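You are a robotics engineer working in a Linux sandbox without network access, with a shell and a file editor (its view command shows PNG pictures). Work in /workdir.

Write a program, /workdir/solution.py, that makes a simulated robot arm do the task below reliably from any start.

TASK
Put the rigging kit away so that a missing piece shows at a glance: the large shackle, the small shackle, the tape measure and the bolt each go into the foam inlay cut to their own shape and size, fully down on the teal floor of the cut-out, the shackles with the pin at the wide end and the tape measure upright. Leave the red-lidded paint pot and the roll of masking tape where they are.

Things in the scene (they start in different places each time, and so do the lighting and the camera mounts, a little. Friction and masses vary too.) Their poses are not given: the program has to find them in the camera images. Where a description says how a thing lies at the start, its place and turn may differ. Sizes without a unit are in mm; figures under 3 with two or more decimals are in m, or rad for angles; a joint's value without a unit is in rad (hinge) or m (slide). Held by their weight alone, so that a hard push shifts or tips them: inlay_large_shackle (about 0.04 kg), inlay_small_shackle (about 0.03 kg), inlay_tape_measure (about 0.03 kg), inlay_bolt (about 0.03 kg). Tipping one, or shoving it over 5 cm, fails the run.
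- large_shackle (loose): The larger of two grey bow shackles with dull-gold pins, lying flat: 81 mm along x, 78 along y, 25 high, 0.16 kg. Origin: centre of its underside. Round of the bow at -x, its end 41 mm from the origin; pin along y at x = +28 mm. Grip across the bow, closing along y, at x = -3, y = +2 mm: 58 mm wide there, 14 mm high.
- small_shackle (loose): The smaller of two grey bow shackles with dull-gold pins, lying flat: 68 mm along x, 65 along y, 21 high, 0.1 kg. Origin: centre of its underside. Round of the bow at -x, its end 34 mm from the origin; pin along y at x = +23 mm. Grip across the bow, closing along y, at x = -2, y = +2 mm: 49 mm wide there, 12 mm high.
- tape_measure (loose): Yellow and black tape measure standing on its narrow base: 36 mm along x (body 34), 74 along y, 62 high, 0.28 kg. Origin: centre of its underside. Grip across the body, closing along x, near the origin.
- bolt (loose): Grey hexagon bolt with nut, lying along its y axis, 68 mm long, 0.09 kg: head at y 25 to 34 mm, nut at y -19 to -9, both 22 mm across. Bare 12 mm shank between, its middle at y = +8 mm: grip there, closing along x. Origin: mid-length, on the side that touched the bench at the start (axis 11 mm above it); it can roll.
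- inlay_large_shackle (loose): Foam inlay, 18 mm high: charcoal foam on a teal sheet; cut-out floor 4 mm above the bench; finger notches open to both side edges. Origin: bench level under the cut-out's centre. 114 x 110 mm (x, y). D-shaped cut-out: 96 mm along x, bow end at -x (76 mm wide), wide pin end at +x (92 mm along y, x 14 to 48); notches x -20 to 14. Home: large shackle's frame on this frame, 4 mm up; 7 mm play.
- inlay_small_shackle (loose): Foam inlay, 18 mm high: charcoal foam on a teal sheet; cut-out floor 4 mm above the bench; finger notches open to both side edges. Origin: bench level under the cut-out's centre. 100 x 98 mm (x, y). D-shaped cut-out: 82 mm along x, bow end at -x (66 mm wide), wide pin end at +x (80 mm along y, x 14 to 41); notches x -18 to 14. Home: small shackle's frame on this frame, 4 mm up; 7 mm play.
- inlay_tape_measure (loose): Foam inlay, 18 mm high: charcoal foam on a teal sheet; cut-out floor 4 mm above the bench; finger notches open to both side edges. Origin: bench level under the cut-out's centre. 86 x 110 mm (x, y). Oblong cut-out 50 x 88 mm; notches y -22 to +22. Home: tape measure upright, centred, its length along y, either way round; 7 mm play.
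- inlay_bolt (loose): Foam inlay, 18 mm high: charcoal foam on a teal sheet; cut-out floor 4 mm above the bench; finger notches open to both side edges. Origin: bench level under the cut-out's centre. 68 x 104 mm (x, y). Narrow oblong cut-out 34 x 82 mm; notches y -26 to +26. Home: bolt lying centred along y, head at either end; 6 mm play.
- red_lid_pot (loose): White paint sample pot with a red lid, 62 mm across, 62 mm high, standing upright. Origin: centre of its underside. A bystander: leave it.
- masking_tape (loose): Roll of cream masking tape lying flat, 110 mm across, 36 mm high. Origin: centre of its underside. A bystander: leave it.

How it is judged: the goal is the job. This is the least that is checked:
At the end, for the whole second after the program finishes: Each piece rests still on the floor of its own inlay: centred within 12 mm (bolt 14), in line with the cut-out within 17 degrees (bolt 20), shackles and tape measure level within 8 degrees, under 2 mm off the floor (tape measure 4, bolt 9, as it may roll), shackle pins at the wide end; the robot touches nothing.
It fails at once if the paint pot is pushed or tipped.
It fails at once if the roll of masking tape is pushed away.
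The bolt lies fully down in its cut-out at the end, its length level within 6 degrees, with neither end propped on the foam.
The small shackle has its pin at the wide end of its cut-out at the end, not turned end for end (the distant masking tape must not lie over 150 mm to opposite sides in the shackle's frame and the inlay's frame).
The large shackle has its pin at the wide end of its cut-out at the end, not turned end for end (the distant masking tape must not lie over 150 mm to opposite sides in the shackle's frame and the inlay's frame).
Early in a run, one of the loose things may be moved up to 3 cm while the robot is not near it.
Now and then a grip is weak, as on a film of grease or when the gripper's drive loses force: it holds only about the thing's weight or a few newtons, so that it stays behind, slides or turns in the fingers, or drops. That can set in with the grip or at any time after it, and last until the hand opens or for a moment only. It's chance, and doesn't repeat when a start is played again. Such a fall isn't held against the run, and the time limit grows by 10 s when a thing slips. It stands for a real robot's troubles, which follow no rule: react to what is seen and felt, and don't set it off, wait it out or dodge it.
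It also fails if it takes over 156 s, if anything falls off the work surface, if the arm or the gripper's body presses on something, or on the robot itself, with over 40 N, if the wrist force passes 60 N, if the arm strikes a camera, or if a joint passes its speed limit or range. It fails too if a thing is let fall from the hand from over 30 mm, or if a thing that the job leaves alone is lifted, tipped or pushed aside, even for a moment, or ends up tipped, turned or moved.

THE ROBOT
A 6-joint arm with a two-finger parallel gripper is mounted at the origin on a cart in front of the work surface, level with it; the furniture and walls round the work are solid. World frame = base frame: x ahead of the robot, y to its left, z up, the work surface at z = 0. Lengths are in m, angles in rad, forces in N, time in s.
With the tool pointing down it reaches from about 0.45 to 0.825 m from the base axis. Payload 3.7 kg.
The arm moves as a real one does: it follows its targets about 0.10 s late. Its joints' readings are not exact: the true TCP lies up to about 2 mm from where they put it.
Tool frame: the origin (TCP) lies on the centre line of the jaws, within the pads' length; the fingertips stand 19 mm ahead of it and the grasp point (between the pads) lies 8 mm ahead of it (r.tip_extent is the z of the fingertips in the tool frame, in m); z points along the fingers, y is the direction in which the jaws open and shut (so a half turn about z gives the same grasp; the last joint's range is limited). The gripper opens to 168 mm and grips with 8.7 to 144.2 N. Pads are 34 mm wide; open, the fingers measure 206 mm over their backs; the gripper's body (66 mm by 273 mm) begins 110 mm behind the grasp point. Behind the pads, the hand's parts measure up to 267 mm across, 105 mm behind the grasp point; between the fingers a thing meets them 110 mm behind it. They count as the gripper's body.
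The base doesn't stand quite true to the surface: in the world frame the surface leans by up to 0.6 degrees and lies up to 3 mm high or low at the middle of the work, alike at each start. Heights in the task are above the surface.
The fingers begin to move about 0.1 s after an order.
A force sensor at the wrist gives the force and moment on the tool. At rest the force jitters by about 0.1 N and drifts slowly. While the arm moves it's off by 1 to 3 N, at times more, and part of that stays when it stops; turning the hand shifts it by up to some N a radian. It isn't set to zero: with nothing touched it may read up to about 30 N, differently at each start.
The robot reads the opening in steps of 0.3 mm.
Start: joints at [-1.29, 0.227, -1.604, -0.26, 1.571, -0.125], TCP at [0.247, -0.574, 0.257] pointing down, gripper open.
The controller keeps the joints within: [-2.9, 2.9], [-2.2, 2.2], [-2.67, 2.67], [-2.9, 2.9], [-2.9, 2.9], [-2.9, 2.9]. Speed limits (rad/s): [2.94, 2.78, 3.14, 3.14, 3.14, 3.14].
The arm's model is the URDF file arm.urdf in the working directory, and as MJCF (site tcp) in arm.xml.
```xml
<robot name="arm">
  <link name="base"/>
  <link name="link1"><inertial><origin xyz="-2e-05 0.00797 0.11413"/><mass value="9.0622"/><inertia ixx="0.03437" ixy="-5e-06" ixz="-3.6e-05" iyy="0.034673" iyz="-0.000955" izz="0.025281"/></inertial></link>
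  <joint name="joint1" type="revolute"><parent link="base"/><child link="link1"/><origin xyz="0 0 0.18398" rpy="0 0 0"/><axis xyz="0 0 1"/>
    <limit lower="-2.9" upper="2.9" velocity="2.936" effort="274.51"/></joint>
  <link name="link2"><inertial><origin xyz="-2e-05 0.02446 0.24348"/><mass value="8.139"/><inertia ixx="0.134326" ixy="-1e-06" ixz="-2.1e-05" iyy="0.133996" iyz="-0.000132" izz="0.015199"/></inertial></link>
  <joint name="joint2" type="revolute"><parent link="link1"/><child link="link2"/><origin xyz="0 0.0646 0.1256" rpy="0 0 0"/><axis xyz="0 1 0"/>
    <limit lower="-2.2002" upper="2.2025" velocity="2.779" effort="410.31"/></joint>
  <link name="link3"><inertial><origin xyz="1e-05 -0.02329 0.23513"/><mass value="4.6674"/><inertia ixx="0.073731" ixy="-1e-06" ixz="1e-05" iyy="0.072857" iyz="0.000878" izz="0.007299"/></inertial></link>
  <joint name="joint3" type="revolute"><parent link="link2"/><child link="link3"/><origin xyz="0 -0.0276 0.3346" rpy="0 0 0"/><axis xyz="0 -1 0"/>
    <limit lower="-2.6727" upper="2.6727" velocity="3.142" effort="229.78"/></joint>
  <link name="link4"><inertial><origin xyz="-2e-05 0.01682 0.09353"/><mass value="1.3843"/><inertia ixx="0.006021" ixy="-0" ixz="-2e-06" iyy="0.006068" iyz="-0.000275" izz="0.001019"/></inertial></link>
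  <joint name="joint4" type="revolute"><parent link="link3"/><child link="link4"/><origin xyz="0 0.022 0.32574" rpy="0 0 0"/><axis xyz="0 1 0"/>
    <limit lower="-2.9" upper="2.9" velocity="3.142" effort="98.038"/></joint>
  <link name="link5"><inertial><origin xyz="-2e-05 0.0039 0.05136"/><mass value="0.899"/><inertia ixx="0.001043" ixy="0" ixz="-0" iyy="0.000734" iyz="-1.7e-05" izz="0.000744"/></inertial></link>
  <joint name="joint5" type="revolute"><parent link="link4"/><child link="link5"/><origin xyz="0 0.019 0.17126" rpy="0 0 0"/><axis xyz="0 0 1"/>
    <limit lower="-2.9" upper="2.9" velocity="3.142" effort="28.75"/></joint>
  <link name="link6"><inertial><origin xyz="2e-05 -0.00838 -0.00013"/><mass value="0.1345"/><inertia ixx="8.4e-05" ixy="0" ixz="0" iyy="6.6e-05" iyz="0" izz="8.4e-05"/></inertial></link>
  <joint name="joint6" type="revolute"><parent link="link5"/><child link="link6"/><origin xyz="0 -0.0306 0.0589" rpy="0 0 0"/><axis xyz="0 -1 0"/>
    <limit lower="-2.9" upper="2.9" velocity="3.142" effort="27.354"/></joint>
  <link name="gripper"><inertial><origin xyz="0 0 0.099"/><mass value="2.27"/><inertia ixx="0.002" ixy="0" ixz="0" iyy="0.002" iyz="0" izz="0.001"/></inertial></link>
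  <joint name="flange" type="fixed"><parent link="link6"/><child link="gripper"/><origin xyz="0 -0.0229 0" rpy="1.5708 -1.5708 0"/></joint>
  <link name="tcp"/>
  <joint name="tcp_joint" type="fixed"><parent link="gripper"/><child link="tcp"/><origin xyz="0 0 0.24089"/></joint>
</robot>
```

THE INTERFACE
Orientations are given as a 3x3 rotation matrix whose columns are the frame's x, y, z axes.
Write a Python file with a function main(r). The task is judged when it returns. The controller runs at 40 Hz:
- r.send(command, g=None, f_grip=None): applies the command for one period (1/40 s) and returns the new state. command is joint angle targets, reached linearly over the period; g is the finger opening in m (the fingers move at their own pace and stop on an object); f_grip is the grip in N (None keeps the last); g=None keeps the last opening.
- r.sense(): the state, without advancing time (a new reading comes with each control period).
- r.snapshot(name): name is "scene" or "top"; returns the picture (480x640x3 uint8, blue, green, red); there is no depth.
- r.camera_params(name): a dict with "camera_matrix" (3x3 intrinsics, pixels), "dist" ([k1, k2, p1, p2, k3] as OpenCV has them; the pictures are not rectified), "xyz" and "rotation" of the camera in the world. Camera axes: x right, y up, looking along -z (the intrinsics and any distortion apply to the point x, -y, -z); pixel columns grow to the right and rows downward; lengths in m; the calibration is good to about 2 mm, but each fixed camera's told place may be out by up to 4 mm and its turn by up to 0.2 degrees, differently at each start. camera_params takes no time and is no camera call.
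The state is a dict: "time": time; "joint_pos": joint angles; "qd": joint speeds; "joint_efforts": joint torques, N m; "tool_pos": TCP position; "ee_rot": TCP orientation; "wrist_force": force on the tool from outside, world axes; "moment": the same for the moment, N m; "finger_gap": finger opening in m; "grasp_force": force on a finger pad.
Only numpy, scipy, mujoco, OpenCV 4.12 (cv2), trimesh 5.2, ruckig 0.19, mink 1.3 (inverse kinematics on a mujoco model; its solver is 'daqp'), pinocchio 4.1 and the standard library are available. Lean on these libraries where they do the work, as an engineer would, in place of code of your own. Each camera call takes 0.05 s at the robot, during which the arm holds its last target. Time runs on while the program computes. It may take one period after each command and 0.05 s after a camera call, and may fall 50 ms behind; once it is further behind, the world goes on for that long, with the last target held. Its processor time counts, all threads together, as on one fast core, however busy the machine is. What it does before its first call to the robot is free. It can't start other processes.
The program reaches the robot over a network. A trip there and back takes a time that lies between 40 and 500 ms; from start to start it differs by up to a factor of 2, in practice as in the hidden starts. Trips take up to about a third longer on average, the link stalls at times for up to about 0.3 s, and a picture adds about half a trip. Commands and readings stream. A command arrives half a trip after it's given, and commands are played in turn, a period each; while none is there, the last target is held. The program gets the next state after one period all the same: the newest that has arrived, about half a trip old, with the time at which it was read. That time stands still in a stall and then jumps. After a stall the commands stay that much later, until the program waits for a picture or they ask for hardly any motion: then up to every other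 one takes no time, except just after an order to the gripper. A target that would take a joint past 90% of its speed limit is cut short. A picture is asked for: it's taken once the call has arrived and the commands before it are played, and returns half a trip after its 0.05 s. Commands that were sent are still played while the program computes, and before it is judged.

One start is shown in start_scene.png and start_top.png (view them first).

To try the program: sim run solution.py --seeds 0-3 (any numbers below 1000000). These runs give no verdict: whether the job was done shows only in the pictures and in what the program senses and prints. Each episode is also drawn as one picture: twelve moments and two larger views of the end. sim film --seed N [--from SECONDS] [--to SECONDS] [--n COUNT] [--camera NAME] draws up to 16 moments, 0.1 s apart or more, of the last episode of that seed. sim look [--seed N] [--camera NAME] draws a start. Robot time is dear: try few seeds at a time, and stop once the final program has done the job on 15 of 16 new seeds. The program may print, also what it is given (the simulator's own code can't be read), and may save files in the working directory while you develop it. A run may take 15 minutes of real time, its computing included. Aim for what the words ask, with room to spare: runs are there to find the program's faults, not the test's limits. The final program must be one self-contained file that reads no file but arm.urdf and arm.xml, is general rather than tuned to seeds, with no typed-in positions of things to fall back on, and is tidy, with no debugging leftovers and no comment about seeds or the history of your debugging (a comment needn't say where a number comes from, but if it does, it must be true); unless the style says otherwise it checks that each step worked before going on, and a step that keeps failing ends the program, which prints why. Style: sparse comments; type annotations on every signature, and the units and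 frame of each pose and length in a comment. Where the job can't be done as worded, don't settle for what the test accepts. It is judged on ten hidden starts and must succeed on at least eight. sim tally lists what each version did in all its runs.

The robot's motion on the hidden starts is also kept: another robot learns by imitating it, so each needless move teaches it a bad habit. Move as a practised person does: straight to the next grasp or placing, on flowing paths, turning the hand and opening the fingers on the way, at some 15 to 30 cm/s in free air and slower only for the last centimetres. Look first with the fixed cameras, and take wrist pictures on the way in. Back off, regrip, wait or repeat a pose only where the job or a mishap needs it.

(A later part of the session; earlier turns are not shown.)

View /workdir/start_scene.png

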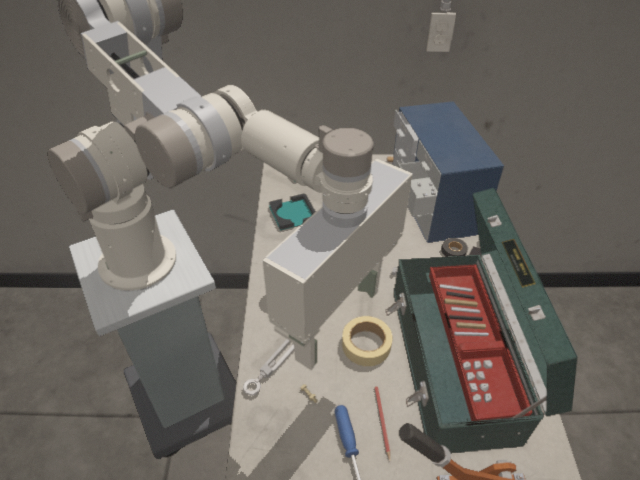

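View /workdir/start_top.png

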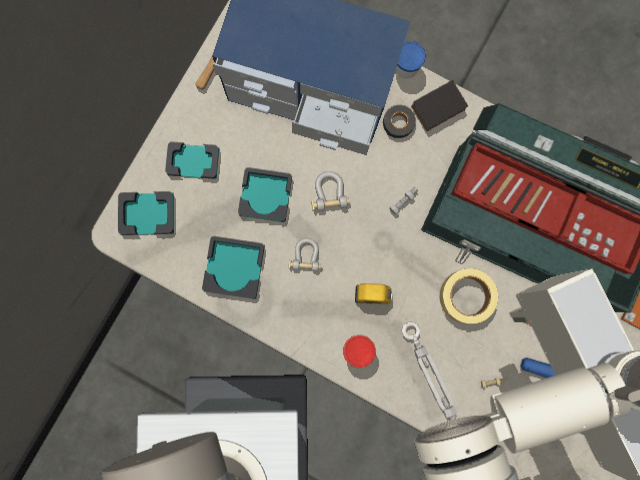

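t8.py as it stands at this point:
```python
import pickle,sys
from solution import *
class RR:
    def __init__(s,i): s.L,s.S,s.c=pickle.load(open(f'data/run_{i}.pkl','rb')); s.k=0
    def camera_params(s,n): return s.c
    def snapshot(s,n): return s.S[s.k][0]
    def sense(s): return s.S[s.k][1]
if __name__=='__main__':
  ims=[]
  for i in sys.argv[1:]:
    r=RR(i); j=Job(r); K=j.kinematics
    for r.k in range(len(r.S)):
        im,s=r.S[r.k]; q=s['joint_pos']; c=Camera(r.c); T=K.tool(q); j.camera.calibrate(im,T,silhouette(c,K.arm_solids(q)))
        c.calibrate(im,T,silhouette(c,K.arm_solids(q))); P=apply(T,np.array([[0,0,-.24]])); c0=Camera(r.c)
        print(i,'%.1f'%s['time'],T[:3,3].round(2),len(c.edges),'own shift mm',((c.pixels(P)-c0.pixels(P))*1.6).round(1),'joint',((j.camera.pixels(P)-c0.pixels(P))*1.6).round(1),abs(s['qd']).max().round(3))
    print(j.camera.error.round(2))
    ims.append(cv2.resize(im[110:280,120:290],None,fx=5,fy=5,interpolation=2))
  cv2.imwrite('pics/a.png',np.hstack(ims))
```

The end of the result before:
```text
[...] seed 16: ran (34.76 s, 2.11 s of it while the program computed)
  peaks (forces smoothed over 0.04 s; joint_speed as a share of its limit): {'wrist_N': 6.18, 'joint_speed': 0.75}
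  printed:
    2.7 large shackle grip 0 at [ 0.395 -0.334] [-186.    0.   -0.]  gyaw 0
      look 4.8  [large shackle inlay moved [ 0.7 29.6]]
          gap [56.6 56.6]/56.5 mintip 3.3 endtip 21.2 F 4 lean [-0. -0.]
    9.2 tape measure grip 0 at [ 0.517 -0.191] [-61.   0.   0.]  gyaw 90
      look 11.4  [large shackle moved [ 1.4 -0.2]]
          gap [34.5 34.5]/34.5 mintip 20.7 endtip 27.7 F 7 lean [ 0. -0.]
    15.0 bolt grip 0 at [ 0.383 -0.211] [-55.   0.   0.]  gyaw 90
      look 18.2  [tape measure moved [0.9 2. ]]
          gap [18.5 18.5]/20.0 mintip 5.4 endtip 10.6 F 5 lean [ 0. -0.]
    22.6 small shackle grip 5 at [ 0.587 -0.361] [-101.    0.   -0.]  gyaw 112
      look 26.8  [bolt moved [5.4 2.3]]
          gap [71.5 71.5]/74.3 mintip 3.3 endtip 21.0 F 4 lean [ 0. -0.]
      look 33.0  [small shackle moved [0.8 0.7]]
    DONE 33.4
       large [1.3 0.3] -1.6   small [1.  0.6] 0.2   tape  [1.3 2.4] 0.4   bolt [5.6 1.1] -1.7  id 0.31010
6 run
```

```bash
cd /workdir; python - <<'E'
from t8 import *
ims=[]
for id in ('0.31331','0.33506','0.31372','0.31682'):
    r=RR(id); j=Job(r); j.look(); p0=j.bystanders[1].frame[:2,3]
    for p in j.pieces: p.attempts=1
    for r.k in range(len(r.S)):
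        j.look(sought=j.pieces[3])
        if j.pieces[3].seen==r.S[r.k][1]['time']: k=r.k
    print(id,'pot',p0.round(4),j.bystanders[1].frame[:2,3].round(4)); u=j.camera.pixels(j.pieces[3].inlay.frame[:3,3]).astype(int); ims.append(cv2.resize(r.S[k][0][u[1]-30:u[1]+30,u[0]-35:u[0]+35],None,fx=5.5,fy=5.5,interpolation=2))
cv2.imwrite('pics/a.png',np.hstack(ims))
p=j.pieces[3]; 
for t in j.things: t.frame=None
p.frame=on_bench(.397,-.407,np.radians(7)); p.attempts=0; p.slope*=0
for g in p.grips:
    T=p.frame@g.tools; T=raised(T,g.tip*MM-lowest(T,g.fingers)); print([[round(clearances(t[None],hand_boxes(g.opening),[b])[0]*1e3) for b in (FURNITURE[6],FURNITURE[7],FURNITURE[9])] for t in T])
E
```

View /workdir/pics/a.png

```text
0.31331 pot [ 0.2698 -0.2929] [ 0.2716 -0.2922]
0.33506 pot [ 0.2222 -0.3486] [ 0.2228 -0.3488]
0.31372 pot [ 0.2297 -0.2987] [ 0.2308 -0.2994]
0.31682 pot [ 0.3152 -0.3   ] [ 0.3142 -0.3004]
[[1, 25, 25], [-6, 25, 25], [-10, 25, 25], [13, 25, 25], [25, 25, 23]]
[[2, 12, 25], [-3, 9, 25], [14, 12, 25], [-6, -1, 25], [-12, 6, 25], [6, 12, 25], [-17, -5, 25], [-22, -9, 25], [-8, 0, 25], [-33, -5, 25], [-37, -11, 25], [-26, -1, 25], [23, 12, 25], [6, 1, 25], [25, 2, 25], [25, 11, 25], [25, 2, 25], [25, 5, 25], [25, 9, 25], [25, 4, 25], [25, 9, 25]]
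```

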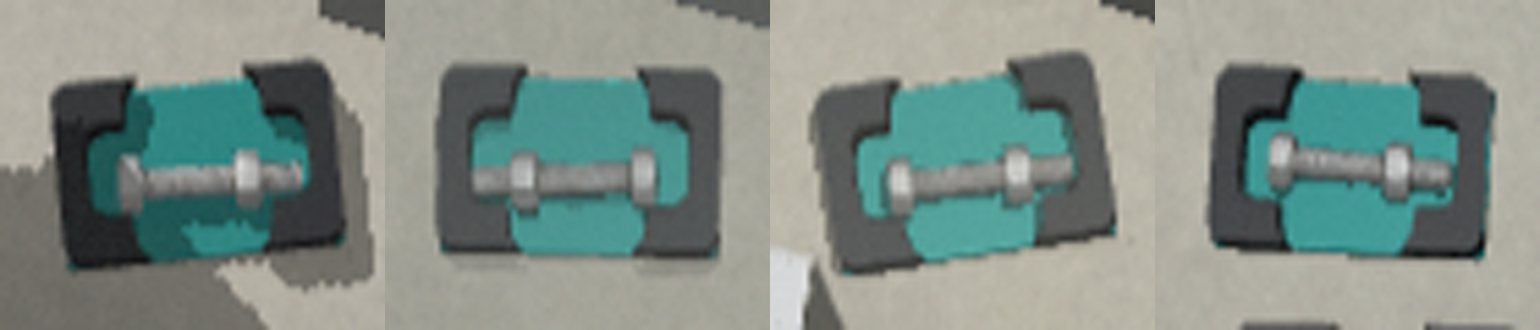

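```bash
cd /workdir && cat p_head.py p_cell.py p_things.py p_kin.py
```

```bash
cd /workdir && cat p_plan.py
```

```bash
cd /workdir && cat p_task.py
```

```bash
cd /workdir && cat p_vision.py; cat dev_tail.py; cat t6.py; cat t5.py
```

```text
"""Put a rigging kit away: two shackles, a tape measure and a bolt, each into its foam inlay.

Units are m, rad, N and s, and poses are 4x4 matrices in the world (robot base) frame, unless a
comment says otherwise.
"""
from __future__ import annotations

import copy
import itertools
from dataclasses import dataclass, field
from typing import Any, Callable, Iterable, Iterator

import cv2
import mink
import mujoco
import numpy as np
from scipy import fft, ndimage, optimize, special
from scipy.spatial.transform import Rotation

cv2.setNumThreads(1)

Array = np.ndarray
MM = 1e-3
DT = 1 / 40


class Failure(Exception):
    """A step that cannot be completed."""


def pose(xyz: Iterable[float] = (0, 0, 0), yaw: float = 0.0, pitch: float = 0.0, roll: float = 0.0) -> Array:
    out = np.eye(4)
    out[:3, :3] = Rotation.from_euler("ZYX", [yaw, pitch, roll]).as_matrix()
    out[:3, 3] = xyz
    return out


def apply(frame: Array, points: Array) -> Array:
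    return points @ frame[:3, :3].T + frame[:3, 3]


def yaw_of(frame: Array) -> float:
    return float(np.arctan2(-frame[0, 1], frame[1, 1]))


def shift(a: Array, b: Array) -> float:
    """Horizontal distance between two poses."""
    return float(np.linalg.norm(a[:2, 3] - b[:2, 3]))


def wrap(angle: float, period: float = 2 * np.pi) -> float:
    return (angle + period / 2) % period - period / 2


# ---------------------------------------------------------------- the work cell

FAR = 0.025  # clearances are not resolved beyond this


def bench_z(xy: Array) -> float:
    """Height of the bench top, from touching it with the fingertips."""
    return float(0.0048 * xy[0] - 0.0018 * xy[1] - 0.0014)


def on_bench(x: float, y: float, yaw: float, lift: float = 0.0) -> Array:
    """Pose of a frame that lies `lift` above the bench top."""
    return pose((x, y, bench_z(np.array([x, y])) + lift), yaw)


@dataclass
class Box:
    frame: Array  # pose of the centre
    half: Array  # half sizes, m

    def corners(self) -> Array:
        return apply(self.frame, np.array(list(itertools.product((-1, 1), repeat=3))) * self.half)

    def moved(self, frame: Array) -> Box:
        return Box(frame @ self.frame, self.half)


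def box(frame: Array, low: Iterable[float], high: Iterable[float]) -> Box:
    """Box between two corners, given in mm in `frame`."""
    low, high = np.array(low) * MM, np.array(high) * MM
    return Box(frame @ pose((low + high) / 2), (high - low) / 2)


def clearances(frames: Array, movers: list[Box], obstacles: list[Box]) -> Array:
    """For each of `frames`, the least separating-axis gap between boxes fixed in it and the obstacles."""
    own, other = np.array([b.half for b in movers]), np.array([b.half for b in obstacles])
    placed = frames[:, None] @ np.array([b.frame for b in movers])
    fixed = np.array([b.frame for b in obstacles])
    extent = (np.abs(placed[..., :3, :3]) @ own[..., None])[:, :, None, :, 0]
    reach = (np.abs(fixed[:, :3, :3]) @ other[..., None])[..., 0] + extent + FAR
    step, mover, obstacle = np.nonzero((np.abs(placed[:, :, None, :3, 3] - fixed[:, :3, 3]) < reach).all(axis=-1))
    relative = np.linalg.inv(fixed)[obstacle] @ placed[step, mover]
    turn = relative[:, :3, :3]
    edges = turn.swapaxes(1, 2)
    axes = np.concatenate([np.broadcast_to(np.eye(3), turn.shape), edges,
                           *(np.cross(axis, edges) for axis in np.eye(3))], axis=1)
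    gaps = (np.abs(axes @ relative[:, :3, 3:]) - np.abs(axes) @ other[obstacle, :, None]
            - np.abs(axes @ turn) @ own[mover, :, None])[..., 0]
    out = np.full(len(frames), FAR)
    np.minimum.at(out, step, ((gaps - 1e-8) / (np.linalg.norm(axes, axis=2) + 1e-9)).max(axis=1, initial=-1))
    return out


# The part of the bench top that is searched.
WORK_AREA = np.array([(0.48, 0.25, 0), (0.53, 0.26, 0), (0.80, 0.10, 0), (0.67, -0.32, 0), (0.62, -0.60, 0),
                      (0.20, -0.60, 0), (0.20, -0.22, 0)])

# Fixed furniture to keep clear of, surveyed with the cameras and by touch.
_CABINET = pose((0.789, -0.026, 0), np.radians(-17.8))
_TOOLBOX = pose((0.508, -0.419, 0), np.radians(-26.5))
FURNITURE = [
    box(pose(yaw=np.radians(60)), (540, -900, -100), (700, 900, 900)),  # wall
    box(_CABINET, (-14, -312, 0), (200, 2, 238)),
    box(_CABINET, (-32, -105, 0), (0, -50, 210)),  # drawer handles
    box(_CABINET, (-20, -260, 0), (0, -205, 210)),
    box(_CABINET, (-55, -308, 90), (0, -157, 172)),  # open drawer
    box(_CABINET, (-72, -260, 115), (0, -205, 146)),
    box(_TOOLBOX, (0, -460, 0), (195, 0, 126.5)),
    box(_TOOLBOX, (-45, -340, 0), (0, -65, 90)),  # latches
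    box(_TOOLBOX, (170, -460, 0), (260, 2, 325)),  # open lid
    box(pose((0.304, -0.391, 0), np.radians(206)), (-22, -22, 0), (250, 22, 24)),  # turnbuckle
]


# ---------------------------------------------------------------- what the things look like

TEAL, GOLD, GREY, RED = range(4)
Part = tuple[int, Array]  # colour class; points of a convex solid, mm in the thing's frame


def prism(outline: Iterable[Iterable[float]], low: float, high: float, axis: int = 2) -> Array:
    return np.vstack([np.insert(np.array(outline, float), axis, end, axis=1) for end in (low, high)])


def slab(x0: float, x1: float, y0: float, y1: float, z0: float, z1: float) -> Array:
    return prism(list(itertools.product((x0, x1), (y0, y1))), z0, z1)


def ring(radius: float, count: int = 12) -> Array:
    angles = np.arange(count) * 2 * np.pi / count
    return radius * np.c_[np.cos(angles), np.sin(angles)]


def rod(x: float, z: float, radius: float, y0: float, y1: float) -> Array:
    return prism(ring(radius) + (x, z), y0, y1, axis=1)


def shackle_parts(scale: float) -> list[Part]:
    arc = [(-11.3 + 22.9 * np.cos(a), 22.9 * np.sin(a)) for a in np.radians(np.linspace(85, 275, 9))]
    line = [(22, 17.5), *arc, (22, -17.5)]
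    ball = np.vstack([np.c_[ring(6.5), np.zeros(12)], [(0, 0, -6.5), (0, 0, 6.5)]])
    knots = [ball + (x, y + 1.5, 9.8 + 0.095 * x) for x, y in line]
    parts = [(GREY, np.vstack(pair)) for pair in zip(knots, knots[1:])]
    parts += [(GOLD, rod(28, 12.5, 6.2, -35, 39)), (GOLD, rod(28, 12.5, 11, -39, -34.5)),
              (GREY, rod(28, 12.5, 12.5, 18, 32.5)), (GREY, rod(28, 12.5, 12.5, -29, -14.5))]
    return [(colour, points * scale) for colour, points in parts]


def bolt_parts() -> list[Part]:
    return [(GREY, rod(0, 10.2, *dims)) for dims in ((5.7, -34, 34), (10.2, 25, 34), (10.2, -19, -9))]


def tape_parts() -> list[Part]:
    outline = [(-29, 1), (-33, 11), (-33, 26), (-18, 57), (-13, 62), (21, 62), (33, 49), (34.5, 35), (33.5, 6), (2, 0)]
    hook, button = slab(-10, 10, -37, -33, 0, 12), slab(-8, 8, -30, -25, 45, 46)
    return [(GREY, hook), (GOLD, prism(outline, -17, 17, axis=0)), (GREY, button)]


def roll_parts() -> list[Part]:
    outer, inner = ring(55, 20), ring(38, 20)
    return [(GOLD, prism([outer[i - 1], outer[i], inner[i - 1], inner[i]], 0, 36)) for i in range(20)]


def pot_parts() -> list[Part]:
    rim = ring(31, 16)
    return [(RED, prism([(0, 0), rim[i - 2], rim[i - 1], rim[i]], 54, 62)) for i in range(0, 16, 2)]


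def shackle_inlay_parts(x: float, y: float, length: float, bow: float, wide: float, notch: float) -> list[Part]:
    """Half sizes of the inlay (x, y), of its cut-out (length, bow, wide); x where the notches begin."""
    parts = [(TEAL, slab(-x, x, -y, y, 3, 4)), (GREY, slab(length, x, -y, y, 4, 18))]
    limit = np.arccos((bow - length - notch) / bow)
    arc = [(bow - length - bow * np.cos(a), bow * np.sin(a)) for a in np.linspace(0, limit, 6)] + [(notch, y)]
    for side in (-1, 1):
        parts.append((GREY, slab(14, x, side * wide, side * y, 4, 18)))
        for (x0, y0), (x1, y1) in zip(arc, arc[1:]):
            parts.append((GREY, prism([(x0, side * y0), (x1, side * y1), (-x, side * y0), (-x, side * y1)], 4, 18)))
    return parts


def oblong_inlay_parts(x: float, y: float, width: float, length: float, notch: float) -> list[Part]:
    """Half sizes of the inlay (x, y), of its cut-out (width, length) and of the notches."""
    parts = [(TEAL, slab(-x, x, -y, y, 3, 4))]
    for end in (-1, 1):
        parts.append((GREY, slab(-x, x, end * length, end * y, 4, 18)))
        parts += [(GREY, slab(side * width, side * x, end * notch, end * y, 4, 18)) for side in (-1, 1)]
    return parts


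@dataclass(eq=False)
class Thing:
    name: str
    parts: list[Part]
    rests: list[Array] = field(default_factory=lambda: [np.eye(4)])  # poses it can lie in on a level floor
    frame: Array | None = None  # last known pose
    seen: float = -np.inf  # time of the last sighting

    def __post_init__(self) -> None:
        self.points = np.vstack([points for _, points in self.parts]) * MM
        self.splits = np.cumsum([len(points) for _, points in self.parts])[:-1]
        self.radius = float(np.linalg.norm(self.points[:, :2], axis=1).max())
        self.bounds = box(np.eye(4), self.points.min(0) / MM, self.points.max(0) / MM)
        self.solids = [box(np.eye(4), points.min(0) * (1, 1, 0), points.max(0)) for _, points in self.parts]
        self.spectra = [template_spectra(self, rest) for rest in self.rests]


# ---------------------------------------------------------------- the arm

# Hand coordinates are (x, y, z, yaw, pitch, roll) of the TCP in the world; with no pitch or roll the
# fingers point down. The yaw is not wrapped, since the last joint's range is limited.
DOWN = pose(roll=np.pi)
JOINT_LIMITS = np.array([2.85, 2.15, 2.65, 2.85, 2.85, 2.87])
JOINT_SPEED = 2.55  # rad/s
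TIP = 19  # fingertips ahead of the TCP, mm

# Convex solids that hide the bench from the top camera: link name; points, mm in the link's frame.
ARM_SOLIDS = [
    ("link3", prism(ring(52), -20, 330) + (0, -15, 0)),
    ("link3", rod(0, 326, 66, -110, 50)),
    ("link4", rod(0, 0, 66, -10, 60)),
    ("link4", prism(ring(45), 0, 205) + (0, 19, 0)),
    ("link5", rod(0, 59, 44, -50, 62)),
]


def tool_frames(coords: Array) -> Array:
    coords = np.atleast_2d(coords)
    frames = np.tile(np.eye(4), (len(coords), 1, 1))
    frames[:, :3, :3] = Rotation.from_euler("ZYX", coords[:, 3:]).as_matrix()
    frames[:, :3, 3] = coords[:, :3]
    return frames @ DOWN


def hand_coords(tool: Array) -> Array:
    return np.r_[tool[:3, 3], Rotation.from_matrix((tool @ DOWN)[:3, :3]).as_euler("ZYX")]


def hand_boxes(gap: float) -> list[Box]:
    """The two fingers, their carriers, the body and the wrist in the tool frame, at a finger opening in m."""
    inner, tool = gap / 2 / MM, np.eye(4)
    return [box(tool, (-17, inner, -97), (17, inner + 19, TIP)),
            box(tool, (-17, -inner - 19, -97), (17, -inner, TIP)),
            box(tool, (-33, -inner - 50, -102), (33, inner + 50, -97)),
            box(tool, (-33, -136.5, -241), (33, 136.5, -102)),
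            box(tool, (-42, -42, -350), (42, 42, -241))]


class Kinematics:
    def __init__(self) -> None:
        self.config = mink.Configuration(mujoco.MjModel.from_xml_path("arm.xml"))
        self.task = mink.FrameTask("tcp", "site", position_cost=1.0, orientation_cost=0.5)

    def tool(self, q: Array) -> Array:
        self.config.update(q)
        return self.config.get_transform_frame_to_world("tcp", "site").as_matrix()

    def solve(self, coords: Array, q: Array) -> Array | None:
        self.config.update(q)
        self.task.set_target(mink.SE3.from_matrix(tool_frames(coords)[0]))
        for _ in range(15):
            if np.abs(self.task.compute_error(self.config)).max() < 5e-5:
                return self.config.q
            step = mink.solve_ik(self.config, [self.task], 1.0, "daqp", damping=1e-8, limits=[])
            self.config.integrate_inplace(step * min(1.0, 0.5 / np.abs(step).max()), 1.0)
        return None

    @staticmethod
    def guess(coords: Array) -> Array:
        """Rough elbow-up joint angles."""
        base = np.arctan2(coords[1], coords[0]) - 0.15
        return np.array([base, 0.4, -2.0, -0.83, np.pi / 2, base - coords[3]])

    def reach(self, coords: Array) -> Array | None:
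        """Joint angles within the limits that keep joint 4 off the bench and the arm's own column."""
        q = self.solve(coords, self.guess(coords))
        if q is None or (np.abs(q) > JOINT_LIMITS).any():
            return None
        x, y, z = self.config.data.body("link4").xpos
        return q if z > 0.132 and np.hypot(x, y) > 0.18 else None

    def arm_solids(self, q: Array) -> list[Array]:
        self.config.update(q)
        return [apply(self.config.get_transform_frame_to_world(link, "body").as_matrix(), points * MM)
                for link, points in ARM_SOLIDS]

    def all_solids(self, q: Array, gap: float) -> list[Array]:
        tool = self.tool(q)
        return self.arm_solids(q) + [Box(tool @ b.frame, b.half + 5 * MM).corners() for b in hand_boxes(gap)[:4]]


SPEED = 0.30  # peak in free air, m/s
TURN_SPEED = 2.1  # peak, rad/s
LOW = 0.068  # below this TCP height the hand rises before it travels


def ease(times: Array, start: float, duration: float, onset: float = 2.4, tail: float = 2.4) -> Array:
    """Smooth step from 0 to 1; a larger `tail` makes the end slower. By default it peaks at 1.65 / duration."""
    return special.betainc(onset, tail, np.clip((times - start) / duration, 0, 1))


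def sweep(start: Array, goal: Array, height: float, bend: float, turning: tuple[float, float], blend: float) -> Array:
    """Hand coordinates per period for one flowing rise, traverse and descent.

    `height` is the TCP's z in the traverse and `bend` its pull towards the robot, both in m; `turning` is
    the share of the traverse in which the hand turns; `blend` (0 to 1) is how far the strokes overlap.
    """
    change = goal - start
    rise, fall = height - start[2], height - goal[2]
    across = max(0.7, 1.65 * np.linalg.norm([*change[:2], min(rise, 0), 2 * bend]) / SPEED,
                 1.65 * np.abs(change[3:] * (1, 2.5, 2.5)).max() / TURN_SPEED / (turning[1] - turning[0]))
    rising, falling = 0.55 + 3.5 * rise, 0.95 + 4.5 * fall
    if rise > 0.01 and start[2] < LOW:
        begin = rising * (0.7 - 0.33 * blend)
    else:
        begin, rising = 0.0, across
    descend = begin + across - falling * (0.1 + 0.25 * blend)
    times = np.arange(DT, (descend + falling if fall > 1e-6 else max(begin + across, rising)) + DT, DT)
    share = ease(times, begin, across)
    path = start + np.outer(share, change)
    path[:, :2] *= (1 - 4 * bend * share * (1 - share) / np.hypot(*path[:, :2].T))[:, None]
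    path[:, 2] = start[2] + rise * ease(times, 0, rising) - fall * ease(times, descend, falling, 3.0, 4.2)
    turn = ease(times, begin + across * turning[0], across * (turning[1] - turning[0]))
    path[:, 3:] = start[3:] + np.outer(turn, change[3:])
    return path


class Arm:
    def __init__(self, robot: Any, kinematics: Kinematics) -> None:
        self.robot, self.kinematics = robot, kinematics
        self.state = robot.sense()
        self.q = self.state["joint_pos"].copy()
        self.coords = hand_coords(kinematics.tool(self.q))
        self.opening = self.state["finger_gap"]

    def send(self, coords: Array) -> None:
        q = self.kinematics.solve(coords, self.q)
        if q is None or (np.abs(q) > JOINT_LIMITS + 0.02).any():
            raise Failure(f"the arm cannot follow its path at {coords[:3].round(3)}")
        periods = int(np.abs(q - self.q).max() / (JOINT_SPEED * DT)) + 1
        for target in np.linspace(self.q, q, periods + 1)[1:]:
            self.state = self.robot.send(target, self.opening, GRIP_FORCE)
        self.q, self.coords = q, coords

    def order_fingers(self, opening: float) -> None:
        self.opening = opening
        self.send(self.coords)

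    def empty(self) -> bool:
        """Whether the closing fingers have met nothing."""
        return self.state["finger_gap"] < self.opening + 2 * MM

    def await_fingers(self, done: Callable[[], bool]) -> bool:
        for _ in range(int(0.75 / DT)):
            self.send(self.coords)
            if done():
                return True
        return False

    def follow(self, path: Array, opening: float | None = None, holding: bool = False) -> str:
        """Returns "done", "touched" (met something on the way down) or "lost" (the held piece is gone).

        The fingers go to `opening` once the hand has left its starting place.
        """
        forces = []
        away = np.linalg.norm(path[:, :3] - path[0, :3], axis=1).cumsum() > 0.25
        sinking = (np.linalg.norm(path[:, :2] - path[-1, :2], axis=1) < 0.005) & (path[:, 2] < path[:, 2].max() - 0.005)
        for index, coords in enumerate(path):
            if opening is not None and away[index]:
                self.opening = opening
            self.send(coords)
            forces.append(self.state["wrist_force"][2])
            if holding and self.empty():
                self._brake(path, index)
                return "lost"
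            if sinking[index] and forces[-1] - np.median(forces[-25:]) > 9:
                self._ease_to(np.r_[coords[:2], self.state["tool_pos"][2] + 1.5 * MM, coords[3:]])
                return "touched"
        return "done"

    def _brake(self, path: Array, index: int) -> None:
        for position in index + np.linspace(1, 0, 14).cumsum():
            self.send(np.array([np.interp(position, np.arange(len(path)), column) for column in path.T]))

    def _ease_to(self, goal: Array) -> None:
        for coords in self.coords + np.outer(ease(np.arange(1, 15), 0, 14), goal - self.coords):
            self.send(coords)
```

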